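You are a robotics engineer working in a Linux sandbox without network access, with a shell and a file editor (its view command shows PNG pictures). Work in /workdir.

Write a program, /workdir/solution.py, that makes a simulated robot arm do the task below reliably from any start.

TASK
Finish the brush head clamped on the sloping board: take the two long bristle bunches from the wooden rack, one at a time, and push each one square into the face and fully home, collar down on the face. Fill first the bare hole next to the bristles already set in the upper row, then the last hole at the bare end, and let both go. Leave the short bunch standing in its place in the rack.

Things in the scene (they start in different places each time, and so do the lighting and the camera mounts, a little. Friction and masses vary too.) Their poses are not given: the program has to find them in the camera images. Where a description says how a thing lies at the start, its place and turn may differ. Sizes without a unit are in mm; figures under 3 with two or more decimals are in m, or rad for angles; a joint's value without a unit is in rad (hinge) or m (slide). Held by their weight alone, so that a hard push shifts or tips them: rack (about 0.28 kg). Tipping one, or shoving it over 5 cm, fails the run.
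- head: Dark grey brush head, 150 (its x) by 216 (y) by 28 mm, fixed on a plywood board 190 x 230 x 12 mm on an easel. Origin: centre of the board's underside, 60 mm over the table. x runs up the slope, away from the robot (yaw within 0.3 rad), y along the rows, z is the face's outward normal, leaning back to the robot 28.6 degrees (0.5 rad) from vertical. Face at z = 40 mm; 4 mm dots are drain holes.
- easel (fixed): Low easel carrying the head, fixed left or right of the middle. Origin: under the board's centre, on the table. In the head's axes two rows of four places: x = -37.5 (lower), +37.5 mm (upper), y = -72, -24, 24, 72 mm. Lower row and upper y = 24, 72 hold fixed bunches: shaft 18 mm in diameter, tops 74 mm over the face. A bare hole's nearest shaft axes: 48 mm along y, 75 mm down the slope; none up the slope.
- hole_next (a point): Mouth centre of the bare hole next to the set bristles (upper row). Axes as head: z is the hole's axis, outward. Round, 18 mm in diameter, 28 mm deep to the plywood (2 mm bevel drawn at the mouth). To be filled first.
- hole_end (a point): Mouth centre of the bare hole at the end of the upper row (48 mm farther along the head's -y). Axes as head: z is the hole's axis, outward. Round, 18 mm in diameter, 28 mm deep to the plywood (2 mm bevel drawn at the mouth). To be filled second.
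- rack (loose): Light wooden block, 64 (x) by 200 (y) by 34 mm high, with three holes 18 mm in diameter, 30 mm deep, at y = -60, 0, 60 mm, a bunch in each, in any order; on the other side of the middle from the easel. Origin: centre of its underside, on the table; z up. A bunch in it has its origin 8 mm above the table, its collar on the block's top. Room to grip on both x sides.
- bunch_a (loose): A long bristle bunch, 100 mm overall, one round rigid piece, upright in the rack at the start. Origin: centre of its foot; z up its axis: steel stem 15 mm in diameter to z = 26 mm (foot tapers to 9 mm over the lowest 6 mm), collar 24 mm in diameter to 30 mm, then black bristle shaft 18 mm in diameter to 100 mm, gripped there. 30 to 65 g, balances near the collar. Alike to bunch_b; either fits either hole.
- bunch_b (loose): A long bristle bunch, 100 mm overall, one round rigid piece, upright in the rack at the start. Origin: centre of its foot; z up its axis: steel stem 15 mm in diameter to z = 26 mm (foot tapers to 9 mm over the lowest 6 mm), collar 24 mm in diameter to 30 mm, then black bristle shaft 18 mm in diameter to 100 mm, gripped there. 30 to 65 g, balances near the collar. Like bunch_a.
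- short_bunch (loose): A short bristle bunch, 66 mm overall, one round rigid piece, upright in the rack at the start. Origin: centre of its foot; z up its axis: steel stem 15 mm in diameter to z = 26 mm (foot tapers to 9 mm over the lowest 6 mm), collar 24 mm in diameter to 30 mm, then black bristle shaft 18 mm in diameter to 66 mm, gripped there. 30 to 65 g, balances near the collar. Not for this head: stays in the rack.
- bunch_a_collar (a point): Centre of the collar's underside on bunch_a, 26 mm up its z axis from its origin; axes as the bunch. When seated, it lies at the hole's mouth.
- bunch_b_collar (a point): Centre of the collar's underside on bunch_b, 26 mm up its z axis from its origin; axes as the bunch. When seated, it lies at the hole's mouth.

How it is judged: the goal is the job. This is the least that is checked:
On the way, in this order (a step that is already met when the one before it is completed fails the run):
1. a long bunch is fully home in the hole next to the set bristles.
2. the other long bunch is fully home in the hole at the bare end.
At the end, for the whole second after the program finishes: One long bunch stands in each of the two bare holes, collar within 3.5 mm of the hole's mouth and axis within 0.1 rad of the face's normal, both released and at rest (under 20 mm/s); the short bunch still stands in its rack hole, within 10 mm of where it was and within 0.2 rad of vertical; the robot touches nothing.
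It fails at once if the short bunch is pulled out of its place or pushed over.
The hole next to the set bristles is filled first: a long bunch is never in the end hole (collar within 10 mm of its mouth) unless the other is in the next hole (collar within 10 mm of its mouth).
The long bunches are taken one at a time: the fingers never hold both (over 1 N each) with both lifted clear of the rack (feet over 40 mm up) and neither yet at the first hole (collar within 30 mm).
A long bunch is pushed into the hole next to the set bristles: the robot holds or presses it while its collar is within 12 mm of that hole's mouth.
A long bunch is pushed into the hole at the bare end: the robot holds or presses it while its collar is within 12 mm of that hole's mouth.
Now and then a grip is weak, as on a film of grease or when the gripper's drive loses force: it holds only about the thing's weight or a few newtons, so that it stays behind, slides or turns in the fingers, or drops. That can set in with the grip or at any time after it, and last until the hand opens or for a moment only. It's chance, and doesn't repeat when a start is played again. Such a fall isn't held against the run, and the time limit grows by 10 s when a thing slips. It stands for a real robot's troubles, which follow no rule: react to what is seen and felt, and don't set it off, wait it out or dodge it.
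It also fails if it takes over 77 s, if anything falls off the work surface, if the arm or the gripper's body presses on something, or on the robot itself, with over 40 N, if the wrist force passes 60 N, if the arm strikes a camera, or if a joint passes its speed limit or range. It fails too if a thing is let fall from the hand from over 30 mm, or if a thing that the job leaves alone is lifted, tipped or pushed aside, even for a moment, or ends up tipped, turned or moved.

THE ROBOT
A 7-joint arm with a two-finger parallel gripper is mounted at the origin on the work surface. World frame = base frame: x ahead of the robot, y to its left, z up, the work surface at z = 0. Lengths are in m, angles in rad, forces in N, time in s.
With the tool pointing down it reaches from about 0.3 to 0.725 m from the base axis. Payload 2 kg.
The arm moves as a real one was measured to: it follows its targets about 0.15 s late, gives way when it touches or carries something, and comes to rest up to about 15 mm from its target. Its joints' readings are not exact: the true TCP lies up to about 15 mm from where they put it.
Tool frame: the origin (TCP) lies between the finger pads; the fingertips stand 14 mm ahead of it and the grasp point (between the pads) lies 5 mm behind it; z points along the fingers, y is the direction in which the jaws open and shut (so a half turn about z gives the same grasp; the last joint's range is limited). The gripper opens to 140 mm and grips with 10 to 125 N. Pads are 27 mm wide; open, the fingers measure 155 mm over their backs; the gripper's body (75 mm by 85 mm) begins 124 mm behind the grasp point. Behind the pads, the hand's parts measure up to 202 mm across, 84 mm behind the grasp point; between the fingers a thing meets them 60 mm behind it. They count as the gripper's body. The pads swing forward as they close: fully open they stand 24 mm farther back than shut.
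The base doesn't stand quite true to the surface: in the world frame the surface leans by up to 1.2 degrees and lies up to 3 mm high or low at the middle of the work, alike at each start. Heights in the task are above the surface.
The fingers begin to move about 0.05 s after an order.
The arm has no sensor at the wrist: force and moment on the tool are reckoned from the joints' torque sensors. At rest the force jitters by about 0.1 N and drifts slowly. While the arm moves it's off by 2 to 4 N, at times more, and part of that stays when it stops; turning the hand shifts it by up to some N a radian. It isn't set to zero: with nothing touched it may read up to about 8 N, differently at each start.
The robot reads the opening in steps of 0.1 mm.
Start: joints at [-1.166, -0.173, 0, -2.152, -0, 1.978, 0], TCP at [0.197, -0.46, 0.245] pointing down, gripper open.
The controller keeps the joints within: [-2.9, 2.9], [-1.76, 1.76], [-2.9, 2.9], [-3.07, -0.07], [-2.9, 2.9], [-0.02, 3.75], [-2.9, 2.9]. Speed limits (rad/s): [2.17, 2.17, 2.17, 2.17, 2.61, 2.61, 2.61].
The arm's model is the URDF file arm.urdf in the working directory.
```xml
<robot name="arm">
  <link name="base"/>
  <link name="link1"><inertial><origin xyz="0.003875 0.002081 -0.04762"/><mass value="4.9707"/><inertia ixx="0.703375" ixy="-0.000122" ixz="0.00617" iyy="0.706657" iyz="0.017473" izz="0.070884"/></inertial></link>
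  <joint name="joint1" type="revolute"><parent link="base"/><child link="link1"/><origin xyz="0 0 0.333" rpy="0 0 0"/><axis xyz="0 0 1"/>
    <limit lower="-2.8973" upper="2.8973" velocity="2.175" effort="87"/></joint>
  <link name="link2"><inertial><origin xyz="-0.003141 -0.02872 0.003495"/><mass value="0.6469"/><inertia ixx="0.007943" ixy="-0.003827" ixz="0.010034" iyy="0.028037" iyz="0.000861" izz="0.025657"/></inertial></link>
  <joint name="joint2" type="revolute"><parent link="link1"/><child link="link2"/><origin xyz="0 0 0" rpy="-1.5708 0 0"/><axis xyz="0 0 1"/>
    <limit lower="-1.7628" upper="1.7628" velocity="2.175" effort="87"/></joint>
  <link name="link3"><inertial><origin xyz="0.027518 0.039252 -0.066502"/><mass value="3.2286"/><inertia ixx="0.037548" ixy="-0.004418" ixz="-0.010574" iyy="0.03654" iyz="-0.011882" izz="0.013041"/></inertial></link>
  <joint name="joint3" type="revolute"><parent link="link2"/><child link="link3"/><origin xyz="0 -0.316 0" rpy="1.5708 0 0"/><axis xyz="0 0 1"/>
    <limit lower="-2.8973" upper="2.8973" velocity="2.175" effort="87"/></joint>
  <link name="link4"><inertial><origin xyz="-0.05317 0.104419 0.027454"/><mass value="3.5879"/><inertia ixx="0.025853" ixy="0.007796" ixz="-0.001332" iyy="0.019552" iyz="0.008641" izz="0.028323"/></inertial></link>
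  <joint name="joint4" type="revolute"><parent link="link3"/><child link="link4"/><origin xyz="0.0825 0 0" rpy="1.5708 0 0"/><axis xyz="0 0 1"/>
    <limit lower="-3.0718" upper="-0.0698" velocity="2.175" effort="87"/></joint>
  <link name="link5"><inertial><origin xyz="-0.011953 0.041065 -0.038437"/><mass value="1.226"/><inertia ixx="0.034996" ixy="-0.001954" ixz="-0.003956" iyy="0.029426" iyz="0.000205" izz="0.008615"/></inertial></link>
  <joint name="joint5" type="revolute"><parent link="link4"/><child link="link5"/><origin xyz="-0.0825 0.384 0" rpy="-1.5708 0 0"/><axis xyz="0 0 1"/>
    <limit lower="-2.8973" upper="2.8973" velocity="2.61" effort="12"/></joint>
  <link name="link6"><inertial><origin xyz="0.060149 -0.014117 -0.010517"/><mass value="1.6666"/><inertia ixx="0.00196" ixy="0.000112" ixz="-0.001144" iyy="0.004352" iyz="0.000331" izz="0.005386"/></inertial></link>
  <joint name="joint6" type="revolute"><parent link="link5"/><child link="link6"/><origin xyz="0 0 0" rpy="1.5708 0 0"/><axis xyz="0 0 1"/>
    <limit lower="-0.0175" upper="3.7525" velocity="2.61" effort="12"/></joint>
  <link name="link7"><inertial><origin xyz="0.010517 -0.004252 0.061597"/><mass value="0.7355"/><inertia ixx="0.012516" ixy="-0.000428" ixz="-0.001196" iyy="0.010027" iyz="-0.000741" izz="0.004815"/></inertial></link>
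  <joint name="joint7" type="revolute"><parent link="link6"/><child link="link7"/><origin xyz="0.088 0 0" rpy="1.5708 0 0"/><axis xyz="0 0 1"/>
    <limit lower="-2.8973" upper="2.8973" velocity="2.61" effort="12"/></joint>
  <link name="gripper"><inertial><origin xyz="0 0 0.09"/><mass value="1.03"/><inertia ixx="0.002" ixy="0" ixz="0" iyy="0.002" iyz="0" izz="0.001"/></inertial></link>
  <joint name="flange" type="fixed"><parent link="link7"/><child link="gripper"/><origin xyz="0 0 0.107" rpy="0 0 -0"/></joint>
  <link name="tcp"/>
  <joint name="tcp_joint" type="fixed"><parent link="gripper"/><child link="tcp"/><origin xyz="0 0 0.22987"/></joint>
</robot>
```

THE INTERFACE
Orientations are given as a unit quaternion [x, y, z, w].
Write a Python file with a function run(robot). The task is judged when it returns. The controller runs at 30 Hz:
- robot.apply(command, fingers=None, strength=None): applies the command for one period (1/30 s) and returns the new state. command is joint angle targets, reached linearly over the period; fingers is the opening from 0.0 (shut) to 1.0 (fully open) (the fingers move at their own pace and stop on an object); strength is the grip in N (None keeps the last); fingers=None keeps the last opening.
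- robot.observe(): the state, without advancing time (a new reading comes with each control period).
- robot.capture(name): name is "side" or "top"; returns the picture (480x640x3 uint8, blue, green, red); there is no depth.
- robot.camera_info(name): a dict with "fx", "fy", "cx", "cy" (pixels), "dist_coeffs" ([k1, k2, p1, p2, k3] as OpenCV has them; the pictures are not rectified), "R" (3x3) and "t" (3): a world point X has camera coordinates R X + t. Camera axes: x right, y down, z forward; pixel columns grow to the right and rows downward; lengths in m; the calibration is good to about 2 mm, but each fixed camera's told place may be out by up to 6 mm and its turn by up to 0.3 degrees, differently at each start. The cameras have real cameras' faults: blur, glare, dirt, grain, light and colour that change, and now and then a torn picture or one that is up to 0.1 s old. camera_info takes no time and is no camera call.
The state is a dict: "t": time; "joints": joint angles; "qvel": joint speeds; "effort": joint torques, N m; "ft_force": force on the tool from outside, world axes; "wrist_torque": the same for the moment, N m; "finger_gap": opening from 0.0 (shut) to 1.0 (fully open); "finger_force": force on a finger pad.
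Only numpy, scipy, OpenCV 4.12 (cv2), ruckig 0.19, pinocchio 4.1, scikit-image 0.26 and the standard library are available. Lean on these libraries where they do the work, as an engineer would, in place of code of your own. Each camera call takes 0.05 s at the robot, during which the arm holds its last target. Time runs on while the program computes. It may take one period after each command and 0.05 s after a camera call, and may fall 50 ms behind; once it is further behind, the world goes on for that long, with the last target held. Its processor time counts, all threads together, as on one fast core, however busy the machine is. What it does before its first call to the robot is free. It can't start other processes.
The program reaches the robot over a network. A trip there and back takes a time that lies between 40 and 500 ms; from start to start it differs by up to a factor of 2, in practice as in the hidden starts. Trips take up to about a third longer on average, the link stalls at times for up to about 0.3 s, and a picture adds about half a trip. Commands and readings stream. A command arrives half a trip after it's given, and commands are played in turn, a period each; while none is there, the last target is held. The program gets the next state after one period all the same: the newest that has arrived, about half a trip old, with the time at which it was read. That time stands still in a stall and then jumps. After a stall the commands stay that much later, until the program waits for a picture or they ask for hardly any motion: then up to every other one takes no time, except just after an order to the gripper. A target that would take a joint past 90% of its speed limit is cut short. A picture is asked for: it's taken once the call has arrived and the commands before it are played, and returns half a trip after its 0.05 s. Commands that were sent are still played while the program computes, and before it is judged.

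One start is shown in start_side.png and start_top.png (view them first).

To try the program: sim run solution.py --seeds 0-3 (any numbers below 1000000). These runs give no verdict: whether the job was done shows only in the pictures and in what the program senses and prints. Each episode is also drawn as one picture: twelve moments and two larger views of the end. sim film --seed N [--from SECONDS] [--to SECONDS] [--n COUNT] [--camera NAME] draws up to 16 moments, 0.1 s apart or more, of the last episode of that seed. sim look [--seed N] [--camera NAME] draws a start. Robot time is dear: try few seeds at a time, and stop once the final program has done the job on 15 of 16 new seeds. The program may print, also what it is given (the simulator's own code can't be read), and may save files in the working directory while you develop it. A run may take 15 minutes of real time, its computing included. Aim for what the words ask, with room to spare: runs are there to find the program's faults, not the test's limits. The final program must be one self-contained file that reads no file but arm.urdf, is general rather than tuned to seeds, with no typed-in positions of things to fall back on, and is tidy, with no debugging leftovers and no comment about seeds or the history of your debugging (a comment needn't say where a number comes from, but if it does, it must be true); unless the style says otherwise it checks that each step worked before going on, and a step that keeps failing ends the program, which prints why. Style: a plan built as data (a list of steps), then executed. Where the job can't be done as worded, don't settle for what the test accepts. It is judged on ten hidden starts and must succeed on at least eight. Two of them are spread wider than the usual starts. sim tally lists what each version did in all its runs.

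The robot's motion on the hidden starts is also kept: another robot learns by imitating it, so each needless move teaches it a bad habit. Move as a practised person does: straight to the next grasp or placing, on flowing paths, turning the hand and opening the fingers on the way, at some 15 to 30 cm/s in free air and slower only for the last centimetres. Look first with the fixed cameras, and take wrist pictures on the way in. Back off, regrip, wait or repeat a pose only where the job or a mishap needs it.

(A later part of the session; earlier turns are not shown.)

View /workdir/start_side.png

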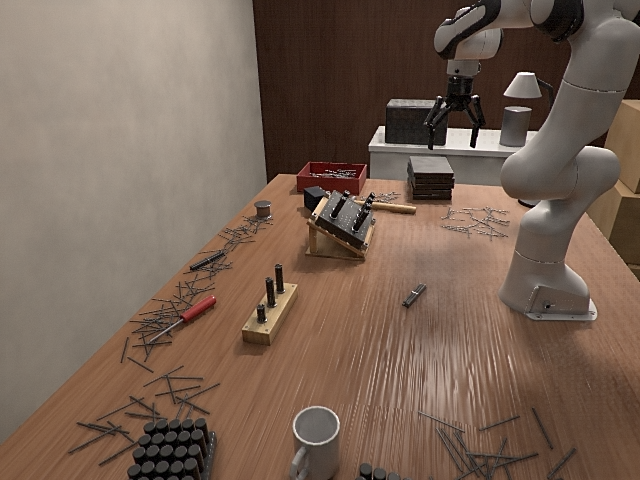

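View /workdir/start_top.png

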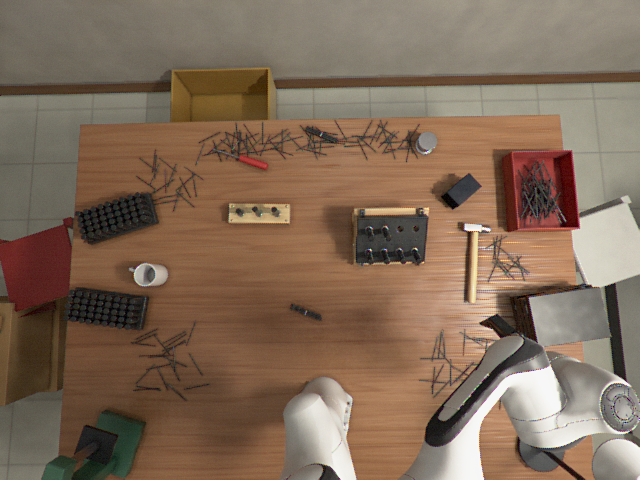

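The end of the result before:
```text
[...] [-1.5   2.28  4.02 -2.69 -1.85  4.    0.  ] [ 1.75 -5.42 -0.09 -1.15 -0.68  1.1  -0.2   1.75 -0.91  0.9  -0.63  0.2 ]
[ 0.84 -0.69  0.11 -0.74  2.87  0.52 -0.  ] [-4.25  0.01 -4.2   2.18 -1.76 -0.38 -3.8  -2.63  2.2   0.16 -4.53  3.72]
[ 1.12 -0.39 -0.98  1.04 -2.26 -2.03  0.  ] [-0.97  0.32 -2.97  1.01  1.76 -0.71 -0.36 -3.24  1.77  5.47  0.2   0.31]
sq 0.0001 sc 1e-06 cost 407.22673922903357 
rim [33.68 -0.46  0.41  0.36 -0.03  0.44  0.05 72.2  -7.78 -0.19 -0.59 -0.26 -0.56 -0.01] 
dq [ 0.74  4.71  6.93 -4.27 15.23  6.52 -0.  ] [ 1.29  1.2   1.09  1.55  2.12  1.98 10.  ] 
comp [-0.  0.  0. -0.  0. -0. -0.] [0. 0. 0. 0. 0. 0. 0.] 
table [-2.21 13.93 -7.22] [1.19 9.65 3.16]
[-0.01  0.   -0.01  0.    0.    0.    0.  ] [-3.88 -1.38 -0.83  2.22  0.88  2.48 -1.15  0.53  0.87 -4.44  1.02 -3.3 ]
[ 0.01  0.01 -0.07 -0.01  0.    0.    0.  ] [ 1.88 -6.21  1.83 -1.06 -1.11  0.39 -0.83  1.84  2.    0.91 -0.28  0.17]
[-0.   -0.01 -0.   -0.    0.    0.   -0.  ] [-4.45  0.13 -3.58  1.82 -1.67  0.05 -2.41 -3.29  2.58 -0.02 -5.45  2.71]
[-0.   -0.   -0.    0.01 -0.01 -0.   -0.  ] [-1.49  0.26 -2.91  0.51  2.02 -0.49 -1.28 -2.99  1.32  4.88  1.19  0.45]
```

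```bash
cd /workdir/dev; python3 - <<'E'
import pickle,numpy as np,cv2,glob
for s in range(18):
    d=pickle.load(open(f'../data/start{s}.pkl','rb')); o=[]
    for n in('top','side'):
        a,b=[cv2.GaussianBlur(i.astype(np.float32).mean(2),(0,0),1) for i in d['img'][n]]
        r=abs(a-b).mean(1); o.append((round(float(np.median(r)),1),round(float(r.max()),1),int(r.argmax()),round(float(a.mean()/b.mean()),3)))
    print(s,o)
d=pickle.load(open('../data/p1_440.pkl','rb'))
print([round(l[1]['finger_gap']*140) for l in d['log'][:40]])
print([round(l[1]['finger_gap']*140) for l in d['log'][618:644]])
for f in glob.glob('../data/p[12]*'):
    t=np.array([l[1]['t'] for l in pickle.load(open(f,'rb'))['log']]); dt=np.diff(t); print(f,(dt<.001).sum(),np.round(dt[dt>.07],2))
E
```

```text
0 [(0.3, 0.4, 398, 1.0), (0.2, 0.4, 479, 1.0)]
1 [(0.3, 0.4, 321, 1.0), (2.7, 5.3, 158, 1.005)]
2 [(3.9, 9.2, 412, 1.017), (0.3, 0.4, 479, 1.0)]
3 [(0.7, 1.2, 243, 0.999), (0.5, 1.3, 102, 1.0)]
4 [(7.0, 15.3, 39, 0.973), (3.2, 6.5, 80, 1.001)]
5 [(1.1, 1.5, 50, 0.993), (0.8, 2.6, 74, 1.0)]
6 [(4.8, 11.1, 186, 0.989), (6.2, 12.3, 338, 0.983)]
7 [(1.0, 2.4, 2, 1.005), (4.1, 7.0, 233, 1.001)]
8 [(4.4, 7.9, 236, 1.016), (0.4, 0.6, 177, 1.0)]
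9 [(3.2, 6.0, 318, 1.0), (1.3, 3.5, 371, 0.993)]
10 [(0.6, 1.1, 202, 1.0), (10.4, 19.3, 214, 0.999)]
11 [(8.3, 16.4, 193, 0.999), (10.8, 17.9, 61, 1.003)]
12 [(1.8, 3.1, 91, 1.013), (12.7, 21.6, 259, 0.987)]
13 [(2.1, 3.6, 305, 1.001), (0.3, 0.4, 479, 1.0)]
14 [(12.4, 25.0, 34, 0.974), (0.8, 2.0, 233, 0.999)]
15 [(0.9, 1.4, 43, 0.993), (2.1, 7.4, 147, 0.98)]
16 [(2.0, 3.1, 301, 1.0), (0.6, 1.3, 0, 1.0)]
17 [(2.0, 4.6, 10, 1.005), (2.7, 5.7, 67, 0.999)]
[140, 140, 140, 136, 128, 120, 111, 103, 97, 86, 78, 70, 61, 57, 56, 56, 56, 56, 56, 56, 56, 56, 56, 56, 56, 56, 56, 56, 56, 56, 56, 56, 56, 56, 56, 56, 56, 56, 56, 56]
[18, 18, 18, 18, 18, 18, 24, 32, 41, 49, 55, 56, 56, 56, 56, 56, 56, 56, 56, 56, 56, 56, 56, 56, 56, 56]
../data/p1_440.pkl 7 [0.3  0.29 0.1  0.08 0.29 0.28 0.21 0.28 0.55]
../data/p2_114787487.pkl 4 [0.28 0.28 0.11 0.34 0.3  0.09 0.36 0.08 0.3  0.28 0.28 0.3 ]
../data/p2_104978746.pkl 7 [0.31 0.33 0.33 0.12 0.38 0.33 0.32 0.32 0.17 0.6  0.33]
../data/p1_572.pkl 3 [0.08 0.39 0.38 0.1  0.37 0.36 0.37 0.38]
```

```bash
cd /workdir/dev; python3 - <<'E'
import pickle,numpy as np,cv2,glob
o=[]
for s,n in((12,'side'),(14,'top'),(15,'side'),(6,'side')):
    d=pickle.load(open(f'../data/start{s}.pkl','rb'))
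    a,b=[i.astype(np.float32) for i in d['img'][n]]; o.append(np.clip(128+3*(a-b),0,255))
cv2.imwrite('/tmp/a.png',np.vstack([np.hstack(o[:2]),np.hstack(o[2:])]))
E
```

View /tmp/a.png

```text
[ WARN:0@0.170] global loadsave.cpp:1063 imwrite_ Unsupported depth image for selected encoder is fallbacked to CV_8U.
```

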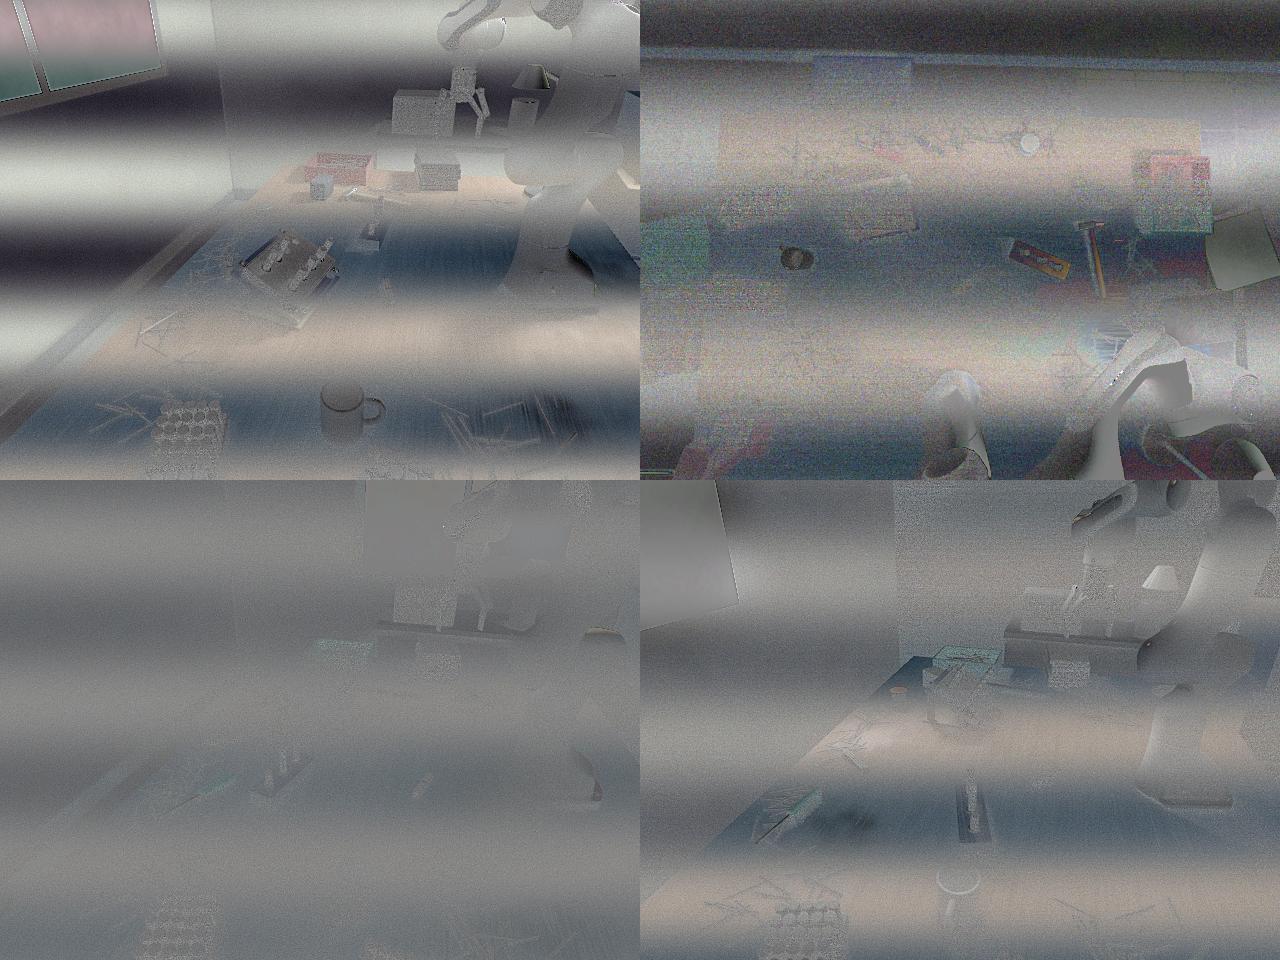

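```bash
cd /workdir; cat > solution.py <<'E'
"""Set the two long bristle bunches into the brush head."""
from collections import deque, namedtuple
from functools import partial

import cv2
import numpy as np
import pinocchio as pin
import ruckig
from scipy.ndimage import map_coordinates
from scipy.optimize import approx_fprime
from scipy.signal import convolve

cv2.setNumThreads(1)

DT = 1 / 30
X, Y, Z = np.eye(3)
DOWN = np.diag([1.0, -1.0, -1.0])
CAMERAS = ("top", "side")

# The things, each in its own frame (m, rad).
STEM, COLLAR, LONG, SHORT = 0.026, 0.004, 0.100, 0.066
SHAFT = 0.018
SLOPE, FACE, HEAD_HEIGHT = 0.5, 0.040, 0.060
HOLES = [(0.0375, -0.024), (0.0375, -0.072)]
SET_BUNCHES = [(-0.0375, y) for y in (-0.072, -0.024, 0.024, 0.072)] + [(0.0375, 0.024), (0.0375, 0.072)]
RACK_TOP = 0.034
SLOTS = [(0.0, -0.06), (0.0, 0.0), (0.0, 0.06)]

# The cell, measured with the cameras.
JOINT_ERROR = np.array([0.5, 4.7, 7.0, -4.3, 15.0, 6.7, 0.0]) * 1e-3
TABLE_HEIGHT, TABLE_SLOPE = -0.008, np.array([0.011, -0.008])
CAP_RADIUS = np.array([33.68, -0.46, 0.41, 0.36, -0.03, 0.44, 0.05]) * 1e-3
CAP_HEIGHT = np.array([72.2, -7.78, -0.19, -0.59, -0.26, -0.56, -0.01]) * 1e-3

# The arm's drives, fitted to its recorded motion.
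JOINT_SPRING = np.diag([40.0, 30, 50, 25, 35, 25, 10])
JOINT_DAMPER = np.diag([6.1, 5.9, 4.8, 6.0, 3.5, 2.25, 1.2])
FLANGE_SPRING = np.diag([630.0] * 3 + [13.5] * 3)
FLANGE_DAMPER = np.diag([30.0] * 3 + [1.9] * 3)
JOINT_FRICTION = np.array([1.0, 1.15, 0.78, 0.56, 0.9, 0.85, 0.355])
ROTOR_INERTIA, UNBALANCED_WEIGHT = 0.08, 1.6

# The job.
GRIP_POINT = 0.056
FULL_GAP, PICK_GAP, RELEASE_GAP = 0.140, 0.046, 0.038
GRIP_FORCE, PUSH_FORCE = 50.0, 12.0
CRUISE = 0.27
FAST, NEAR, SLOW = 0.28, 0.12, 0.04


class Mishap(Exception):
    pass


# ---------------------------------------------------------------- geometry

def turn(vector):
    return pin.exp3(np.asarray(vector, float))


def frame(rotation=np.eye(3), position=(0, 0, 0)):
    return pin.SE3(np.array(rotation, float), np.array(position, float))


def shifted(pose, offset):
    return frame(pose.rotation, pose.translation + offset)


def moved(pose, points):
    return np.asarray(points) @ pose.rotation.T + pose.translation


def table_height(x, y):
    return TABLE_HEIGHT + TABLE_SLOPE @ (x, y)


def on_table(x, y, yaw):
    lean = turn([TABLE_SLOPE[1], -TABLE_SLOPE[0], 0])
    return frame(lean @ turn(yaw * Z), (x, y, table_height(x, y)))


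HEAD_ON_EASEL = frame(turn(-SLOPE * Y), HEAD_HEIGHT * Z)

MODEL = pin.buildModelFromUrdf("arm.urdf")
DATA = MODEL.createData()


def link_pose(q, link="tcp"):
    pin.framesForwardKinematics(MODEL, DATA, q)
    return DATA.oMf[MODEL.getFrameId(link)].copy()


def jacobian(q, link="tcp"):
    return pin.computeFrameJacobian(MODEL, DATA, q, MODEL.getFrameId(link), pin.LOCAL_WORLD_ALIGNED)


def solve_joints(pose, q, rounds=3):
    elbow = np.eye(7)[2]
    for _ in range(rounds):
        now = link_pose(q)
        error = np.r_[pose.translation - now.translation, pin.log3(pose.rotation @ now.rotation.T), 0]
        J = np.vstack([jacobian(q), elbow])
        q = q + np.linalg.solve(J.T @ J + 1e-5 * np.eye(7), J.T @ error)
    return q


# ---------------------------------------------------------------- shapes and drawing

Part = namedtuple("Part", "paint points normal", defaults=[None])


def ring(centre, radius, z, count=12):
    angle = np.linspace(0, 2 * np.pi, count, endpoint=False)
    radius = radius * np.sqrt(2 * np.pi / count / np.sin(2 * np.pi / count))
    return np.c_[centre[0] + radius * np.cos(angle), centre[1] + radius * np.sin(angle), np.full(count, z)]


def rod(paint, centre, radius, low, high):
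    return Part(paint, np.r_[ring(centre, radius, low), ring(centre, radius, high)])


def block(paint, size, low, high):
    corners = np.array([[i * size[0] / 2, j * size[1] / 2, z] for i in (-1, 1) for j in (-1, 1) for z in (low, high)])
    return [Part(f"{paint} {k}", corners[np.isclose(corners @ n, (corners @ n).max())], n)
            for k, n in enumerate((X, -X, Y, -Y, Z))]


def standing_bunch(centre, surface, length):
    top = surface + length - STEM
    return [rod("collar", centre, 0.012, surface, surface + COLLAR),
            rod("shaft", centre, SHAFT / 2, surface + COLLAR, top),
            rod("crown", centre, SHAFT / 2, top, top)]


def far_to_near(places, eye):
    return sorted(places, key=lambda place: -np.hypot(*(eye[:2] - place)))


def head_shape(eye, filled=()):
    parts = block("board", (0.19, 0.23), 0, 0.012) + block("head", (0.15, 0.216), 0.012, FACE)
    parts += [rod("hole", hole, 0.010, FACE, FACE) for hole in HOLES]
    for place in far_to_near(SET_BUNCHES + list(filled), eye):
        parts += standing_bunch(place, FACE, LONG)
    return parts


def rack_shape(eye, lengths=(LONG, LONG, LONG)):
    parts = block("rack", (0.064, 0.2), 0, RACK_TOP)
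    for slot in far_to_near(SLOTS, eye):
        if lengths[SLOTS.index(slot)]:
            parts += standing_bunch(slot, RACK_TOP, lengths[SLOTS.index(slot)])
    return parts


def hand_shape(gap):
    """The gripper's body and the links of its two fingers, in the tool frame."""
    def plate(corners, half_width):
        return np.array([[x, y, z] for y, z in corners for x in (-half_width, half_width)])

    def bar(start, end, radius, half_width):
        return plate(np.r_[ring(start, radius, 0, 8), ring(end, radius, 0, 8)][:, :2], half_width)

    swing = np.arcsin((gap / 2 - 0.005) / 0.1)
    link = 0.1 * np.array([np.sin(swing), np.cos(swing)])
    inner, outer = np.array([0.0127, -0.156]), np.array([0.0306, -0.1625])
    knuckle = outer + 0.0317 * np.array([np.sin(swing + 0.93), np.cos(swing + 0.93)])
    bend = 0.78 * knuckle + 0.22 * (outer + link) - 0.03 * np.array([link[1], -link[0]])
    pad, tip = gap / 2, inner[1] + link[1] + 0.0705
    finger = [plate([(pad + y, tip - z) for y in (0, 0.0075) for z in (0, 0.065)], 0.0135),
              plate([(pad + y, tip - z) for y in (0.007, 0.013) for z in (0.034, 0.07)], 0.008),
              bar(inner, inner + link, 0.006, 0.0135), bar(inner, inner + 0.4 * link, 0.006, 0.0185),
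              bar(knuckle, bend, 0.006, 0.0135), bar(bend, outer + link, 0.006, 0.0135),
              bar(outer + link, inner + link, 0.005, 0.008), bar(outer, knuckle, 0.006, 0.005)]
    palm = plate([(k * y, z) for k in (-1, 1) for y, z in ((0.035, -0.18), (0.0425, -0.162), (0.016, -0.129))], 0.012)
    pieces = finger + [piece * (1, -1, 1) for piece in finger] + [palm]
    return [Part("hand", piece) for piece in pieces] + [rod("hand", (0, 0), 0.0372, -0.225, -0.181)]


def cap_rim():
    """The rim of the dark cap on top of the wrist, in link 6."""
    angle = np.linspace(0, 2 * np.pi, 48, endpoint=False)
    waves = np.array([np.ones(48)] + [wave(k * angle) for k in (1, 2, 3) for wave in (np.cos, np.sin)])
    radius = CAP_RADIUS @ waves
    return np.c_[0.088 + radius * np.cos(angle), CAP_HEIGHT @ waves, radius * np.sin(angle)]


class Camera:
    def __init__(self, info, error=np.zeros(6)):
        self.K = np.array([[info["fx"], 0, info["cx"]], [0, info["fy"], info["cy"]], [0, 0, 1]])
        self.distortion = np.array(info["dist_coeffs"], float)
        told = np.array(info["R"], float)
        self.centre = error[:3] - told.T @ np.array(info["t"], float)
        self.R = turn(error[3:]) @ told
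        self.lens = (pin.log3(self.R), -self.R @ self.centre, self.K, self.distortion)

    def project(self, points):
        points = np.array(points, float)
        return cv2.projectPoints(points.reshape(-1, 3), *self.lens)[0].reshape(points.shape[:-1] + (2,))

    def flow(self, point):
        return cv2.projectPoints(np.array([point], float), *self.lens)[1][:, 3:6] @ self.R

    def at_height(self, pixel, z):
        ray = self.R.T @ np.append(cv2.undistortPoints(np.array([[pixel]], float), self.K, self.distortion), 1)
        return self.centre + ray * (z - self.centre[2]) / ray[2]

    def outline(self, shape, pose):
        eye = pose.actInv(self.centre)
        parts = shape(eye) if callable(shape) else shape
        parts = [p for p in parts if p.normal is None or p.normal @ (eye - p.points[0]) > 0]
        pixels = self.project(moved(pose, np.concatenate([p.points for p in parts])))
        return list(zip([p.paint for p in parts], np.split(pixels, np.cumsum([len(p.points) for p in parts])[:-1])))


class Window:
    """A rectangle of the picture around an outline, in which outlines can be drawn."""
    FINE = 4

    def __init__(self, outline, margin):
        pixels = np.concatenate([polygon for _, polygon in outline])
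        self.corner = np.floor(pixels.min(0)).astype(int) - margin
        self.size = np.ceil(pixels.max(0)).astype(int) + margin + 1 - self.corner

    def crop(self, image):
        return cv2.warpAffine(image, np.c_[np.eye(2), -self.corner], self.size,
                              flags=cv2.INTER_NEAREST, borderMode=cv2.BORDER_REPLICATE)

    def raster(self, outline, value_of, shift=0, ground=0):
        canvas = np.full(self.size[::-1] * self.FINE, ground, np.uint8)
        for paint, polygon in outline:
            corners = np.rint(((polygon + shift - self.corner + 0.5) * self.FINE - 0.5) * 16).astype(np.int32)
            cv2.fillConvexPoly(canvas, cv2.convexHull(corners), value_of(paint), shift=4)
        return canvas

    def soften(self, canvas):
        small = cv2.resize(canvas, self.size, interpolation=cv2.INTER_AREA).astype(np.float32)
        return cv2.GaussianBlur(small, (5, 5), 0.7)

    def cover(self, outline, shift=0):
        return self.soften(self.raster(outline, lambda _: 255, shift)) / 255


def grown(mask, pixels):
    return cv2.dilate(mask.astype(np.uint8), np.ones((2 * pixels + 1,) * 2, np.uint8)) > 0


def brightness_and_warmth(picture):
    picture = picture.astype(np.float32)
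    blue, green, red = cv2.split(cv2.GaussianBlur(picture, (5, 5), 0.9))
    brightness = cv2.GaussianBlur(picture @ np.float32([0.25, 0.5, 0.25]), (3, 3), 0.5)
    return np.dstack([brightness, 200 * (red - blue) / (red + green + blue + 30)])


def robust_weights(residual):
    spread = 1.5 * np.median(abs(residual), axis=0) + 1
    return 1 / (1 + (residual / (3 * spread)) ** 2), spread


# ---------------------------------------------------------------- finding the things

def scan(camera, channel, shape, mount, tones, yaws, side):
    best = (-1, None)
    for yaw in yaws:
        pose = on_table(0.55, 0.2 * side, yaw) * mount
        outline = camera.outline(shape, pose)
        window = Window(outline, 5)
        template = window.soften(window.raster(outline, lambda p: tones.get(p.split()[0], 0), ground=tones["table"]))
        mask = grown(window.cover(outline) > 0.1, 4).astype(np.float32)
        origin = camera.project(pose.translation) - window.corner
        area = camera.project([(x, y * side, pose.translation[2]) for x in (0.28, 0.82) for y in (-0.02, 0.45)]) - origin
        low, high = np.maximum(area.min(0), 0).astype(int), area.max(0).astype(int) + window.size
        scores = cv2.matchTemplate(channel[low[1]:high[1], low[0]:high[0]], template, cv2.TM_CCOEFF_NORMED, mask=mask)
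        _, score, _, at = cv2.minMaxLoc(np.nan_to_num(scores, posinf=0))
        if score > best[0]:
            best = (score, np.r_[camera.at_height(low + at + origin, pose.translation[2])[:2], yaw])
    return best


class View:
    """One camera's picture of a thing, explained as a drawing whose paints are free to take any colour."""
    REACH = 11

    def __init__(self, camera, image, shape, pose, in_front=()):
        self.camera, self.shape, self.shift = camera, shape, np.zeros(2)
        self.window = Window(camera.outline(shape, pose), self.REACH + 5)
        self.pixels = self.window.crop(image)
        self.clear = ~grown(self.window.cover(in_front) > 0.1, 1)

    def layers(self, pose, shape=None):
        outline = self.camera.outline(shape or self.shape, pose)
        paints = sorted({paint for paint, _ in outline})
        labels = self.window.raster(outline, lambda paint: paints.index(paint) + 1, self.shift)
        layers = np.dstack([self.window.soften(cv2.compare(labels, k, cv2.CMP_EQ)) for k in range(len(paints) + 1)]) / 255
        return paints, layers, grown(layers[..., 0] < 0.5, 2) & self.clear

    def align(self, pose, reach=REACH):
        _, layers, used = self.layers(pose)
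        layers, used = layers[reach:-reach, reach:-reach], used[reach:-reach, reach:-reach]
        basis, strength, _ = np.linalg.svd(layers[used], full_matrices=False)

        def correlate(image, values):
            template = np.zeros(used.shape, np.float32)
            template[used] = values
            return cv2.matchTemplate(image, template, cv2.TM_CCORR)

        misfit = 0
        for channel in cv2.split(self.pixels - self.pixels.mean((0, 1))):
            total = correlate(channel ** 2, 1) + used.sum()
            explained = sum(correlate(channel, column) ** 2 for column in basis.T[strength > 1])
            misfit += np.log((total - explained) / (total - correlate(channel, 1) ** 2 / used.sum()))
        self.shift += np.array(cv2.minMaxLoc(misfit)[2]) - reach

    def normal_equations(self, pose):
        paints, layers, used = self.layers(pose)
        mix, seen = layers[used], self.pixels[used]
        weight = np.ones(len(seen))
        for _ in range(3):
            solver = np.linalg.solve((mix.T * weight) @ mix + 0.01 * np.eye(mix.shape[1]), mix.T * weight)
            colours = solver @ (seen - seen.mean(0)) + seen.mean(0)
            residual = seen - mix @ colours
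            weights, spread = robust_weights(residual)
            weight = weights.prod(1)
        palette = np.zeros((256, 1, 2), np.uint8)
        palette[:len(colours), 0] = np.clip(colours + (0, 60), 0, 255)

        def turned(angle):
            outline = self.camera.outline(self.shape, frame(turn(angle * Z) @ pose.rotation, pose.translation))
            labels = self.window.raster([p for p in outline if p[0] in paints], lambda p: paints.index(p) + 1, self.shift)
            return self.window.soften(cv2.LUT(cv2.merge([labels, labels]), palette))[used]

        down, across = np.gradient(layers @ colours, axis=(0, 1))
        J = np.dstack([-across[used], -down[used], (turned(0.015) - turned(-0.015)) / 0.03]).reshape(len(seen), -1)
        J = (J - mix @ (solver @ J)).reshape(-1, 3)
        weight = (weight[:, None] / spread ** 2 / (6, 12)).ravel()
        return (J.T * weight) @ J, (J.T * weight) @ residual.ravel()

    def misfits(self, pose, shapes):
        drawings = [self.layers(pose, shape) for shape in shapes]
        used = np.any([used for _, _, used in drawings], axis=0)
        seen = self.pixels[used][:, 0]
        residuals = [seen - layers[used] @ np.linalg.lstsq(layers[used], seen, rcond=1e-3)[0] for _, layers, _ in drawings]
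        return len(seen) / 2 * np.log(np.mean(np.square(residuals), axis=1) + 1)


def refine(views, place, mount, rounds):
    """Fit a thing's place (x, y, yaw) and each view's shift to the pictures."""
    place = np.array(place, float)
    for k in range(rounds):
        pose = on_table(*place) * mount
        H = np.diag([1e2, 1e2, 1.0] + [0.3] * 2 * len(views))
        g = -H @ np.r_[0, 0, 0, np.ravel([view.shift for view in views])]
        for n, view in enumerate(views):
            if k == 0:
                view.align(pose)
                g[3 + 2 * n:5 + 2 * n] = -0.3 * view.shift
            A = np.zeros((3, len(g)))
            A[:2, :2], A[2, 2], A[:2, 3 + 2 * n:5 + 2 * n] = view.camera.flow(pose.translation)[:, :2], 1, np.eye(2)
            h, b = view.normal_equations(pose)
            H, g = H + A.T @ h @ A, g + A.T @ b
        step = np.linalg.solve(H, g)
        place += step[:3]
        for view, shift in zip(views, step[3:].reshape(-1, 2)):
            view.shift += shift
    return place


# ---------------------------------------------------------------- finding the arm

def match_silhouette(outline, pivot, image, empty, reach=12):
    """Where a dark outline stands against the empty scene: a 2 x 3 map from drawn to seen pixels."""
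    window = Window(outline, reach + 4)
    seen, behind, drawn = window.crop(image), window.crop(empty), window.cover(outline)
    behind = behind * np.median(seen / (behind + 1))
    dark = np.percentile(seen[drawn > 0.9], 30)
    evidence = (np.clip((behind - seen) / np.maximum(behind - dark, 20), 0, 1) - 0.5) * np.clip((behind - dark) / 60, 0, 1)
    scores = cv2.matchTemplate(evidence.astype(np.float32), drawn[reach:-reach, reach:-reach], cv2.TM_CCORR)
    move = np.r_[np.array(cv2.minMaxLoc(scores)[3]) - reach, 0.0]
    rows, columns = np.indices(seen.shape)
    pivot = pivot - window.corner

    def mapping(origin):
        return cv2.getRotationMatrix2D(origin, -np.degrees(move[2]), 1) + np.c_[np.zeros((2, 2)), move[:2]]

    for _ in range(6):
        cover = cv2.warpAffine(drawn, mapping(pivot), window.size)
        around = (~grown(cover > 0.05, 1)).astype(np.float32)
        gain = (cv2.GaussianBlur(seen * around, (0, 0), 5) + 1) / (cv2.GaussianBlur(behind * around, (0, 0), 5) + 1)
        contrast = behind * gain - np.median(seen[cover > 0.9])
        down, across = np.gradient(cover)
        edge = np.hypot(down, across) > 0.03
        residual = (seen - behind * gain + cover * contrast)[edge]
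        spin = down * (columns - pivot[0] - move[0]) - across * (rows - pivot[1] - move[1])
        J = (np.dstack([across, down, spin, np.hypot(down, across)]) * contrast[..., None])[edge]
        weight = robust_weights(residual)[0]
        move += np.linalg.solve((J.T * weight) @ J + np.eye(4), (J.T * weight) @ residual)[:3]
    return mapping(pivot + window.corner)


def match_cap(rim, image, reach=12):
    """The shift in pixels from the drawn rim of the wrist cap to the seen one, or None."""
    outward = (np.roll(rim, -1, 0) - np.roll(rim, 1, 0))[:, ::-1] * (1, -1)
    outward *= np.sign(np.sum(outward * (rim - rim.mean(0)))) / np.linalg.norm(outward, axis=1)[:, None]

    def rise(points):
        def sample(at):
            return map_coordinates(image, (at[..., 1], at[..., 0]), order=1, mode="nearest")
        return sample(points + 0.8 * outward) - sample(points - 0.8 * outward)

    shifts = np.mgrid[-reach:reach + 1, -reach:reach + 1].reshape(2, -1).T
    shift = shifts[np.clip(rise(rim + shifts[:, None]), 0, 60).sum(1).argmax()].astype(float)
    offsets = np.linspace(-2.5, 2.5, 21)[:, None]
    for _ in range(2):
        profile = rise(rim + shift + offsets[..., None] * outward)
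        peak = np.maximum(profile - 0.6 * profile.max(0), 0) + 1e-6
        distance = (peak * offsets).sum(0) / peak.sum(0)
        crisp = (profile.max(0) > max(0.5 * np.median(profile.max(0)), 10)) & (abs(distance) < 1.2)
        if crisp.sum() < len(rim) / 2:
            return None
        shift += np.linalg.lstsq(outward[crisp], distance[crisp], rcond=None)[0]
    return shift


# ---------------------------------------------------------------- what is known

class Belief:
    """A Kalman filter over everything that is known only roughly."""
    JOINTS, GRIP = slice(0, 7), slice(27, 30)
    CAMERA = {"top": slice(7, 13), "side": slice(13, 19)}
    THING = {"head": slice(19, 23), "rack": slice(23, 27)}

    def __init__(self, robot):
        self.info = {name: robot.camera_info(name) for name in CAMERAS}
        self.x = np.r_[JOINT_ERROR, np.zeros(23)]
        self.P = np.diag(np.r_[[0.003] * 7, ([0.0035] * 3 + [0.003] * 3) * 2, np.zeros(11)] ** 2)

    def reset(self, part, value, spread):
        self.x[part] = value
        self.P[part, :] = self.P[:, part] = 0
        self.P[part, part] = np.diag(np.square(spread))

    def update(self, predict, measured, noise, gate=4.0):
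        """Take in a measurement; `predict` gives its expected value from this belief. False if it is too far off."""
        mean = self.x

        def expected(x):
            self.x = x
            return np.ravel(predict())

        H = np.atleast_2d(approx_fprime(mean, expected, 1e-6))
        surprise = np.ravel(measured) - expected(mean)
        S = H @ self.P @ H.T + np.diag(np.square(noise) * np.ones(len(surprise)))
        if surprise @ np.linalg.solve(S, surprise) > gate ** 2 + len(surprise):
            return False
        gain = np.linalg.solve(S, H @ self.P).T
        self.x, self.P = mean + gain @ surprise, self.P - gain @ S @ gain.T
        return True

    def camera(self, name):
        return Camera(self.info[name], self.x[self.CAMERA[name]])

    def link(self, joints, link="tcp"):
        return link_pose(joints + self.x[self.JOINTS], link)

    def thing(self, name):
        x, y, yaw, rise = self.x[self.THING[name]]
        base = shifted(on_table(x, y, yaw), rise * Z)
        return base * HEAD_ON_EASEL if name == "head" else base

    def yaw(self, name):
        return self.x[self.THING[name]][2]

    def grip(self):
        """The held bunch in the tool frame."""
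        across, along, tilt = self.x[self.GRIP]
        return frame(turn(tilt * Y) @ DOWN, (across, 0, along)) * frame(position=-GRIP_POINT * Z)


# ---------------------------------------------------------------- moving

class Arm:
    """Leads the soft, sticky arm along paths by adding to each target the stretch that its springs need."""

    def __init__(self, robot, belief):
        self.robot, self.belief, self.state = robot, belief, robot.observe()
        self.q, self.speed = np.array(self.state["joints"]), np.zeros(7)
        self.rub, self.trim, self.awake = np.zeros(7), np.zeros(7), 0.0
        self.recent = deque([self.q] * 16, maxlen=16)
        self.opening, self.force, self.fresh = FULL_GAP, np.zeros(3), True

    @property
    def gap(self):
        return self.state["finger_gap"] * FULL_GAP

    def pose(self):
        return self.belief.link(self.state["joints"])

    def aim(self):
        return self.belief.link(self.q)

    def tick(self, pose=None, touching=False, yielding=False):
        error = self.belief.x[Belief.JOINTS]
        q = self.q if pose is None else solve_joints(pose, self.q + error) - error
        speed = np.zeros(7) if yielding else (q - self.q) / DT
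        acceleration = (speed - self.speed) / DT * (not yielding)
        self.q, self.speed = q, speed
        flange, tool = jacobian(q, "gripper"), jacobian(q)[:3]
        spring = JOINT_SPRING + flange.T @ FLANGE_SPRING @ flange
        damper = JOINT_DAMPER + flange.T @ FLANGE_DAMPER @ flange

        self.trim *= 0.986
        if self.fresh and not touching:
            strays = np.array(self.recent)[:-2] - self.state["joints"]
            stray = strays[np.einsum("ij,jk,ik->i", strays, spring, strays).argmin()]
            calm = 1 / (1 + (np.linalg.norm(tool @ speed) / 0.06) ** 2)
            self.trim += DT * calm * (0.5 * spring + 250 * tool.T @ tool) @ stray
        self.recent.append(q)
        self.rub += (np.sign(speed) - self.rub) * np.minimum(1 - np.exp(-abs(speed) * DT / 0.0006), 0.3)
        self.awake = min(1.0, self.awake + 2 * DT)

        inertial = pin.rnea(MODEL, DATA, q, speed, acceleration) - pin.computeGeneralizedGravity(MODEL, DATA, q)
        torque = (0.9 * (damper @ speed + inertial + ROTOR_INERTIA * acceleration) + JOINT_FRICTION * self.rub
                  + self.trim + tool.T @ (self.force + self.awake * UNBALANCED_WEIGHT * Z))
        before = self.state["t"]
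        self.state = self.robot.apply(q + np.linalg.solve(spring, torque), self.opening / FULL_GAP, GRIP_FORCE)
        self.fresh = self.state["t"] > before

    def wait(self, until, limit, touching=False):
        for _ in range(round(limit / DT)):
            self.tick(touching=touching)
            if until():
                return True
        return False

    def follow(self, poses, blend=0.08, pace=lambda done, left: FAST, until=lambda: False, touching=lambda left: False):
        """Flow through the poses, rounding each corner. Brakes and returns False once `until` is true."""
        start = self.aim()
        knots = np.array([np.r_[p.translation, pin.log3(p.rotation @ start.rotation.T)] for p in [start] + poses])
        marks = np.r_[0, np.cumsum(np.linalg.norm(np.diff(knots, axis=0) * ([1] * 3 + [0.15] * 3), axis=1) + 1e-6)]
        length = marks[-1]
        grid = np.linspace(0, length, 600)
        path = np.array([np.interp(grid, marks, column) for column in knots.T]).T
        half = int(min(blend / length, 0.5) * len(grid)) + 1
        kernel = np.hanning(2 * half + 1)[:, None]
        path = convolve(np.pad(path, ((half, half), (0, 0)), "reflect", reflect_type="odd"), kernel / kernel.sum(), "valid")

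        timer, given, step = ruckig.Ruckig(1, DT), ruckig.InputParameter(1), ruckig.OutputParameter(1)
        given.current_position, given.target_position = [0], [length]
        given.max_acceleration, given.max_jerk = [0.7], [4.0]
        result, stopped = ruckig.Result.Working, False
        while result == ruckig.Result.Working:
            done = given.current_position[0]
            given.max_velocity = [pace(done, length - done)]
            result = timer.update(given, step)
            step.pass_to_input(given)
            point = np.array([np.interp(step.new_position[0], grid, column) for column in path.T])
            self.tick(frame(turn(point[3:]) @ start.rotation, point[:3]), touching(length - done))
            if not stopped and until():
                stopped, given.control_interface = True, ruckig.ControlInterface.Velocity
        return not stopped


# ---------------------------------------------------------------- the job

class Job:
    def __init__(self, robot):
        self.robot = robot
        self.belief = Belief(robot)
        self.arm = Arm(robot, self.belief)

    def picture(self, name, count=1):
        return brightness_and_warmth(np.median([self.robot.capture(name) for _ in range(count)], axis=0))

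    def locate(self, name, views, place):
        belief, mount = self.belief, HEAD_ON_EASEL if name == "head" else frame()
        point = np.r_[np.mean(HOLES, axis=0) / 2, FACE] if name == "head" else 0.05 * Z
        seen = [view.camera.project((on_table(*place) * mount).act(point)) + view.shift for view in views]
        belief.reset(Belief.THING[name], np.r_[place, 0], [0.02, 0.02, 0.005, 0.001])
        return belief.update(lambda: [belief.camera(c).project(belief.thing(name).act(point)) for c in CAMERAS], seen, 0.3)

    def survey(self):
        belief = self.belief
        self.empty = {name: self.picture(name, 3) for name in CAMERAS}
        top, images = belief.camera("top"), [self.empty[name] for name in CAMERAS]
        cameras = [belief.camera(name) for name in CAMERAS]
        brightness, warmth = cv2.split(self.empty["top"])

        score, place = max((scan(top, warmth, head_shape, HEAD_ON_EASEL, {"table": 200, "board": 230, "hole": 50},
                                 np.linspace(-0.5, 0.5, 11), side) for side in (-1, 1)), key=lambda found: found[0])
        views = [View(c, image, head_shape, on_table(*place) * HEAD_ON_EASEL) for c, image in zip(cameras, images)]
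        place = refine(views, place, HEAD_ON_EASEL, 6)
        if score < 0.5 or not self.locate("head", views, place):
            raise Mishap("the head was not found")

        easel_left = place[1] > 0
        in_front = [(), belief.camera("side").outline(head_shape, belief.thing("head")) if easel_left else ()]
        score, place = scan(top, np.log(brightness + 20), rack_shape, frame(), {"table": 110, "rack": 190, "collar": 100},
                            np.linspace(-1.5, 1.5, 25), -1 if easel_left else 1)
        views = [View(c, image, rack_shape, on_table(*place), cover) for c, image, cover in zip(cameras, images, in_front)]
        place = refine(views, place, frame(), 3)
        orders = [[SHORT if k == short else LONG for k in range(3)] for short in range(3)]
        misfits = sum(view.misfits(on_table(*place), [partial(rack_shape, lengths=o) for o in orders]) for view in views)
        self.in_rack = orders[misfits.argmin()]
        for view in views:
            view.shape = partial(rack_shape, lengths=self.in_rack)
        place = refine(views, place, frame(), 3)
        if score < 0.3 or np.sort(misfits)[1] - misfits.min() < 30 or not self.locate("rack", views, place):
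            raise Mishap("the rack and its bunches were not made out")

    def look(self):
        belief, arm = self.belief, self.arm
        arm.wait(lambda: abs(arm.state["qvel"]).max() < 0.02, 0.5)
        top = self.picture("top")[..., 0]
        side = self.picture("side")[..., 0]
        arm.state = self.robot.observe()
        joints, rim = arm.state["joints"], cap_rim()

        def cap():
            return belief.camera("top").project(moved(belief.link(joints, "link6"), rim))

        def hand():
            return belief.camera("side").project(moved(belief.link(joints), [-0.02 * Z, -0.18 * Z]))

        shift = match_cap(cap(), top)
        saw_cap = shift is not None and belief.update(lambda: cap().mean(0), cap().mean(0) + shift, 0.4)
        outline = belief.camera("side").outline(hand_shape(arm.gap), belief.link(joints))
        mapping = match_silhouette(outline, hand()[0], side, self.empty["side"][..., 0])
        saw_hand = belief.update(hand, np.c_[hand(), [1, 1]] @ mapping.T, [0.4, 0.6, 0.7, 2.0])
        return saw_cap, saw_hand

    def in_slot(self):
        twist = np.clip(self.belief.yaw("head") - self.belief.yaw("rack"), -0.6, 0.6)
        return self.belief.thing("rack") * frame(turn((twist - np.pi / 2) * Z), (*SLOTS[self.slot], RACK_TOP - STEM))

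    def in_hole(self, hole):
        return self.belief.thing("head") * frame(turn(-np.pi / 2 * Z), (*HOLES[hole], FACE - STEM))

    def holding(self, bunch, rise=0.0):
        return bunch * frame(position=rise * Z) * self.belief.grip().inverse()

    def fetch(self, hole):
        belief, arm = self.belief, self.arm
        head = belief.thing("head").translation
        self.slot = min((k for k in range(3) if self.in_rack[k] == LONG),
                        key=lambda k: np.linalg.norm(belief.thing("rack").act(np.r_[SLOTS[k], 0]) - head))
        belief.reset(Belief.GRIP, 0, [0, 0, 0])
        if hole == 0:
            arm.opening = PICK_GAP
            arm.follow([self.holding(self.in_slot(), 0.18), self.holding(self.in_slot(), 0.085)], blend=0.12)
            self.look()
            arm.follow([self.holding(self.in_slot(), 0.06), self.holding(self.in_slot())], 0.025, lambda done, left: NEAR)
        else:
            clear = self.holding(self.in_hole(0), 0.115)
            arm.follow([clear, self.holding(self.in_slot(), 0.17), self.holding(self.in_slot())], 0.06,
                       lambda done, left: FAST if left > 0.11 else NEAR)
        arm.wait(lambda: np.linalg.norm(arm.pose().translation - arm.aim().translation) < 0.0015, 0.4)
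        arm.opening = 0.0
        arm.wait(lambda: arm.state["finger_force"] > 0.6 * GRIP_FORCE, 1.0, touching=True)
        belief.reset(Belief.GRIP, 0, [0.01, 0.01, 0.05])
        joints = arm.state["joints"]
        belief.update(lambda: self.astray(joints, self.in_slot()), np.zeros(5), [0.0005, 0.01, 0.0005, 0.02, 0.01])
        self.in_rack[self.slot] = 0

    def astray(self, joints, bunch):
        offset = bunch.inverse() * self.belief.link(joints) * self.belief.grip()
        return np.r_[offset.act(STEM / 2 * Z) - STEM / 2 * Z, offset.rotation[:2, 2]]

    def carry(self, hole):
        arm = self.arm
        start = arm.aim()
        up = shifted(start, (CRUISE - start.translation[2]) * self.in_slot().rotation[:, 2])
        arm.follow([up, self.holding(self.in_hole(hole), STEM + 0.095)], 0.1, lambda done, left: NEAR if done < 0.015 else FAST)
        self.look()

    def seat(self, hole):
        arm, belief = self.arm, self.belief
        goal, axis = self.holding(self.in_hole(hole)), self.in_hole(hole).rotation[:, 2]
        forces = deque(maxlen=20)

        def height():
            return self.astray(arm.state["joints"], self.in_hole(hole))[2]

        def push():
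            return (arm.state["ft_force"] - np.median(forces, axis=0)) @ axis

        def blocked():
            if height() > STEM + 0.008 or not forces:
                forces.append(arm.state["ft_force"])
            return push() > 6

        arm.follow([shifted(goal, (STEM + 0.05) * axis), goal], 0.04, lambda done, left: NEAR if left > STEM + 0.025 else SLOW,
                   blocked, lambda left: left < STEM - 0.004)
        track = []
        for k in range(75):
            arm.force = -PUSH_FORCE * min(1, k / 6) * axis
            level = (arm.aim().translation - goal.translation) @ axis
            arm.tick(shifted(goal, (level + 0.3 * (max(height(), 0) - level)) * axis), touching=True, yielding=True)
            track.append((arm.state["t"], height()))
            last = [h for t, h in track if t > arm.state["t"] - 0.2]
            if k > 8 and len(last) > 3 and np.ptp(last) < 0.0003 and push() > 0.6 * PUSH_FORCE:
                break
        joints = arm.state["joints"]
        print("seat", np.round(1e3 * self.astray(joints, self.in_hole(hole)), 1), k, push())
        for k in range(5):
            arm.force = arm.force * (4 - k) / (5 - k)
            arm.tick(touching=True)
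        if height() > 0.005:
            raise Mishap("missed")

    def release(self, hole):
        arm = self.arm
        arm.opening = RELEASE_GAP
        arm.wait(lambda: arm.gap > SHAFT + 0.008, 1.0, touching=True)

    def withdraw(self):
        self.arm.follow([self.holding(self.in_hole(1), 0.11)])
        self.look()


PLAN = [("survey",), ("fetch", 0), ("carry", 0), ("seat", 0), ("release", 0),
        ("fetch", 1), ("carry", 1), ("seat", 1), ("release", 1), ("withdraw",)]


def run(robot):
    job = Job(robot)
    for name, *args in PLAN:
        try:
            getattr(job, name)(*args)
        except Mishap as mishap:
            print(name, mishap)
            return
E
cat > rec.py <<'E'
# development wrapper: records everything the solution senses and does
import sys,pickle,numpy as np,traceback
sys.dont_write_bytecode=True
sys.path.insert(0,'/workdir')
import solution as S
np.set_printoptions(precision=1,suppress=True,linewidth=200)
class Rec:
    def __init__(s,r): s.r=r; s.log=[]; s.shots=[]; s.job=None; s.step=''; s.ev=[]
    def camera_info(s,n): return s.r.camera_info(n)
    def observe(s): return s.r.observe()
    def capture(s,n):
        im=s.r.capture(n); s.shots.append(dict(cam=n,im=im,st=s.r.observe(),n=len(s.log),step=s.step,x=s.job.belief.x.copy(),P=s.job.belief.P.copy())); return im
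    def apply(s,c,fingers=None,strength=None):
        c,fingers=s.tamper(c,fingers)
        st=s.r.apply(c,fingers,strength); s.log.append((np.array(c),st,s.job.arm.q.copy(),s.step,s.job.belief.x.copy(),fingers)); return st
    def tamper(s,c,f): return c,f
def run(robot,R=Rec):
    r=R(robot)
    init=S.Job.__init__
    def i2(self,rb): r.job=self; init(self,rb)
    S.Job.__init__=i2
    def wrap(n):
        f=getattr(S.Job,n)
        def g(self,*a,**k):
            old=r.step; r.step=n+''.join(str(v) for v in a if isinstance(v,int)); t=robot.observe()['t']
            try: return f(self,*a,**k)
            finally: r.ev.append(f"{r.step}:{robot.observe()['t']-t:.1f}"); r.step=old
        setattr(S.Job,n,g)
    for n in {p[0] if isinstance(p[0],str) else p[0].__name__ for p in S.PLAN}: wrap(n)
    up=S.Belief.update; ups=[]
    def u2(self,pred,meas,noise,*a,**k):
        s0=np.ravel(meas)-np.ravel(pred()); ok=up(self,pred,meas,noise,*a,**k); k=1e3 if np.max(noise)<.1 else 1
        ups.append(f"{r.step}{np.round(s0*k,1)}{'' if ok else ' REJECTED'}"); return ok
    S.Belief.update=u2
    try: S.run(r)
    except Exception: print(traceback.format_exc())
    key=int(r.shots[0]['im'].sum())
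    print(' '.join(r.ev)); print(' '.join(ups)); print('key',key)
    pickle.dump(dict(info=r.job.belief.info,log=r.log,shots=r.shots,x=r.job.belief.x),open(f'data/r_{key}.pkl','wb'))
E
cat > dev/off.py <<'E'
import sys,os,pickle,time,numpy as np
os.chdir('/workdir'); sys.path.insert(0,'.'); import solution as S
np.set_printoptions(precision=1,suppress=True,linewidth=200)
class Still:
    def __init__(s,d): s.d=d; s.k=0
    def camera_info(s,n): return s.d['info'][n]
    def observe(s): return dict(joints=np.array([-1.166,-.173,0,-2.152,0,1.978,0]),t=0,finger_gap=1)
    def capture(s,n): s.k+=1; return s.d['img'][n][s.k%2]
if __name__=='__main__':
  for s in range(18):
    j=S.Job(Still(pickle.load(open(f'data/start{s}.pkl','rb')))); t=time.time(); j.survey(); print(s,j.belief.x[19:27]*1e3,j.in_rack,round(time.time()-t,2))
E
OMP_NUM_THREADS=1 python3 dev/off.py
```

```text
0 [ 440.8 -221.4 -287.6   -0.4  633.3  126.7 -178.8    0.3] [0.066, 0.1, 0.1] 2.09
1 [ 573.2  273.7  265.4    0.4  551.   -68.9 -167.    -0.2] [0.1, 0.1, 0.066] 2.08
2 [ 607.  -185.8 -244.    -0.1  622.8  295.7 -349.9    0.1] [0.1, 0.1, 0.066] 1.62
3 [ 445.3  208.5   42.5   -0.6  557.6 -271.9 -208.9    0.5] [0.1, 0.066, 0.1] 1.52
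4 [ 521.9 -220.8 -251.4   -0.1  576.3   69.1 -107.6   -0. ] [0.066, 0.1, 0.1] 1.42
5 [ 573.3  151.5 -131.7    0.6  440.5  -76.3 -302.6   -0.5] [0.1, 0.066, 0.1] 1.56
6 [ 595.  -302.9  -72.8    0.3  439.6  249.6  284.4   -0.3] [0.1, 0.1, 0.066] 1.52
7 [ 446.5  142.7 -166.3   -0.5  546.7 -254.6  -17.7    0.3] [0.1, 0.066, 0.1] 1.58
8 [ 540.2 -207.8  173.8    0.   533.1  176.   -29.4    0.1] [0.1, 0.1, 0.066] 1.75
9 [ 607.2  165.9  166.4    0.1  471.6 -143.6  488.7   -0.3] [0.1, 0.1, 0.066] 1.73
10 [ 628.4 -134.1 -210.    -0.2  447.   218.3  789.9    0. ] [0.066, 0.1, 0.1] 1.81
11 [ 427.1 -231.  -270.     0.1  465.   277.9 -532.5   -0. ] [0.066, 0.1, 0.1] 1.51
12 [ 604.   158.1 -192.9   -0.3  434.5 -207.7  -73.2    0.3] [0.1, 0.1, 0.066] 1.78
13 [ 505.6  153.1 -140.9    0.4  517.3 -208.2 -438.2   -0.3] [0.1, 0.1, 0.066] 2.34
14 [ 591.5  266.9  215.7    0.3  435.4 -265.5 -380.9   -0.2] [0.066, 0.1, 0.1] 2.32
Traceback (most recent call last):
  File "/workdir/dev/off.py", line 11, in <module>
    j=S.Job(Still(pickle.load(open(f'data/start{s}.pkl','rb')))); t=time.time(); j.survey(); print(s,j.belief.x[19:27]*1e3,j.in_rack,round(time.time()-t,2))
                                                                                 ~~~~~~~~^^
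  File "/workdir/solution.py", line 607, in survey
    raise Mishap("the rack and its bunches were not made out")
solution.Mishap: the rack and its bunches were not made out
```

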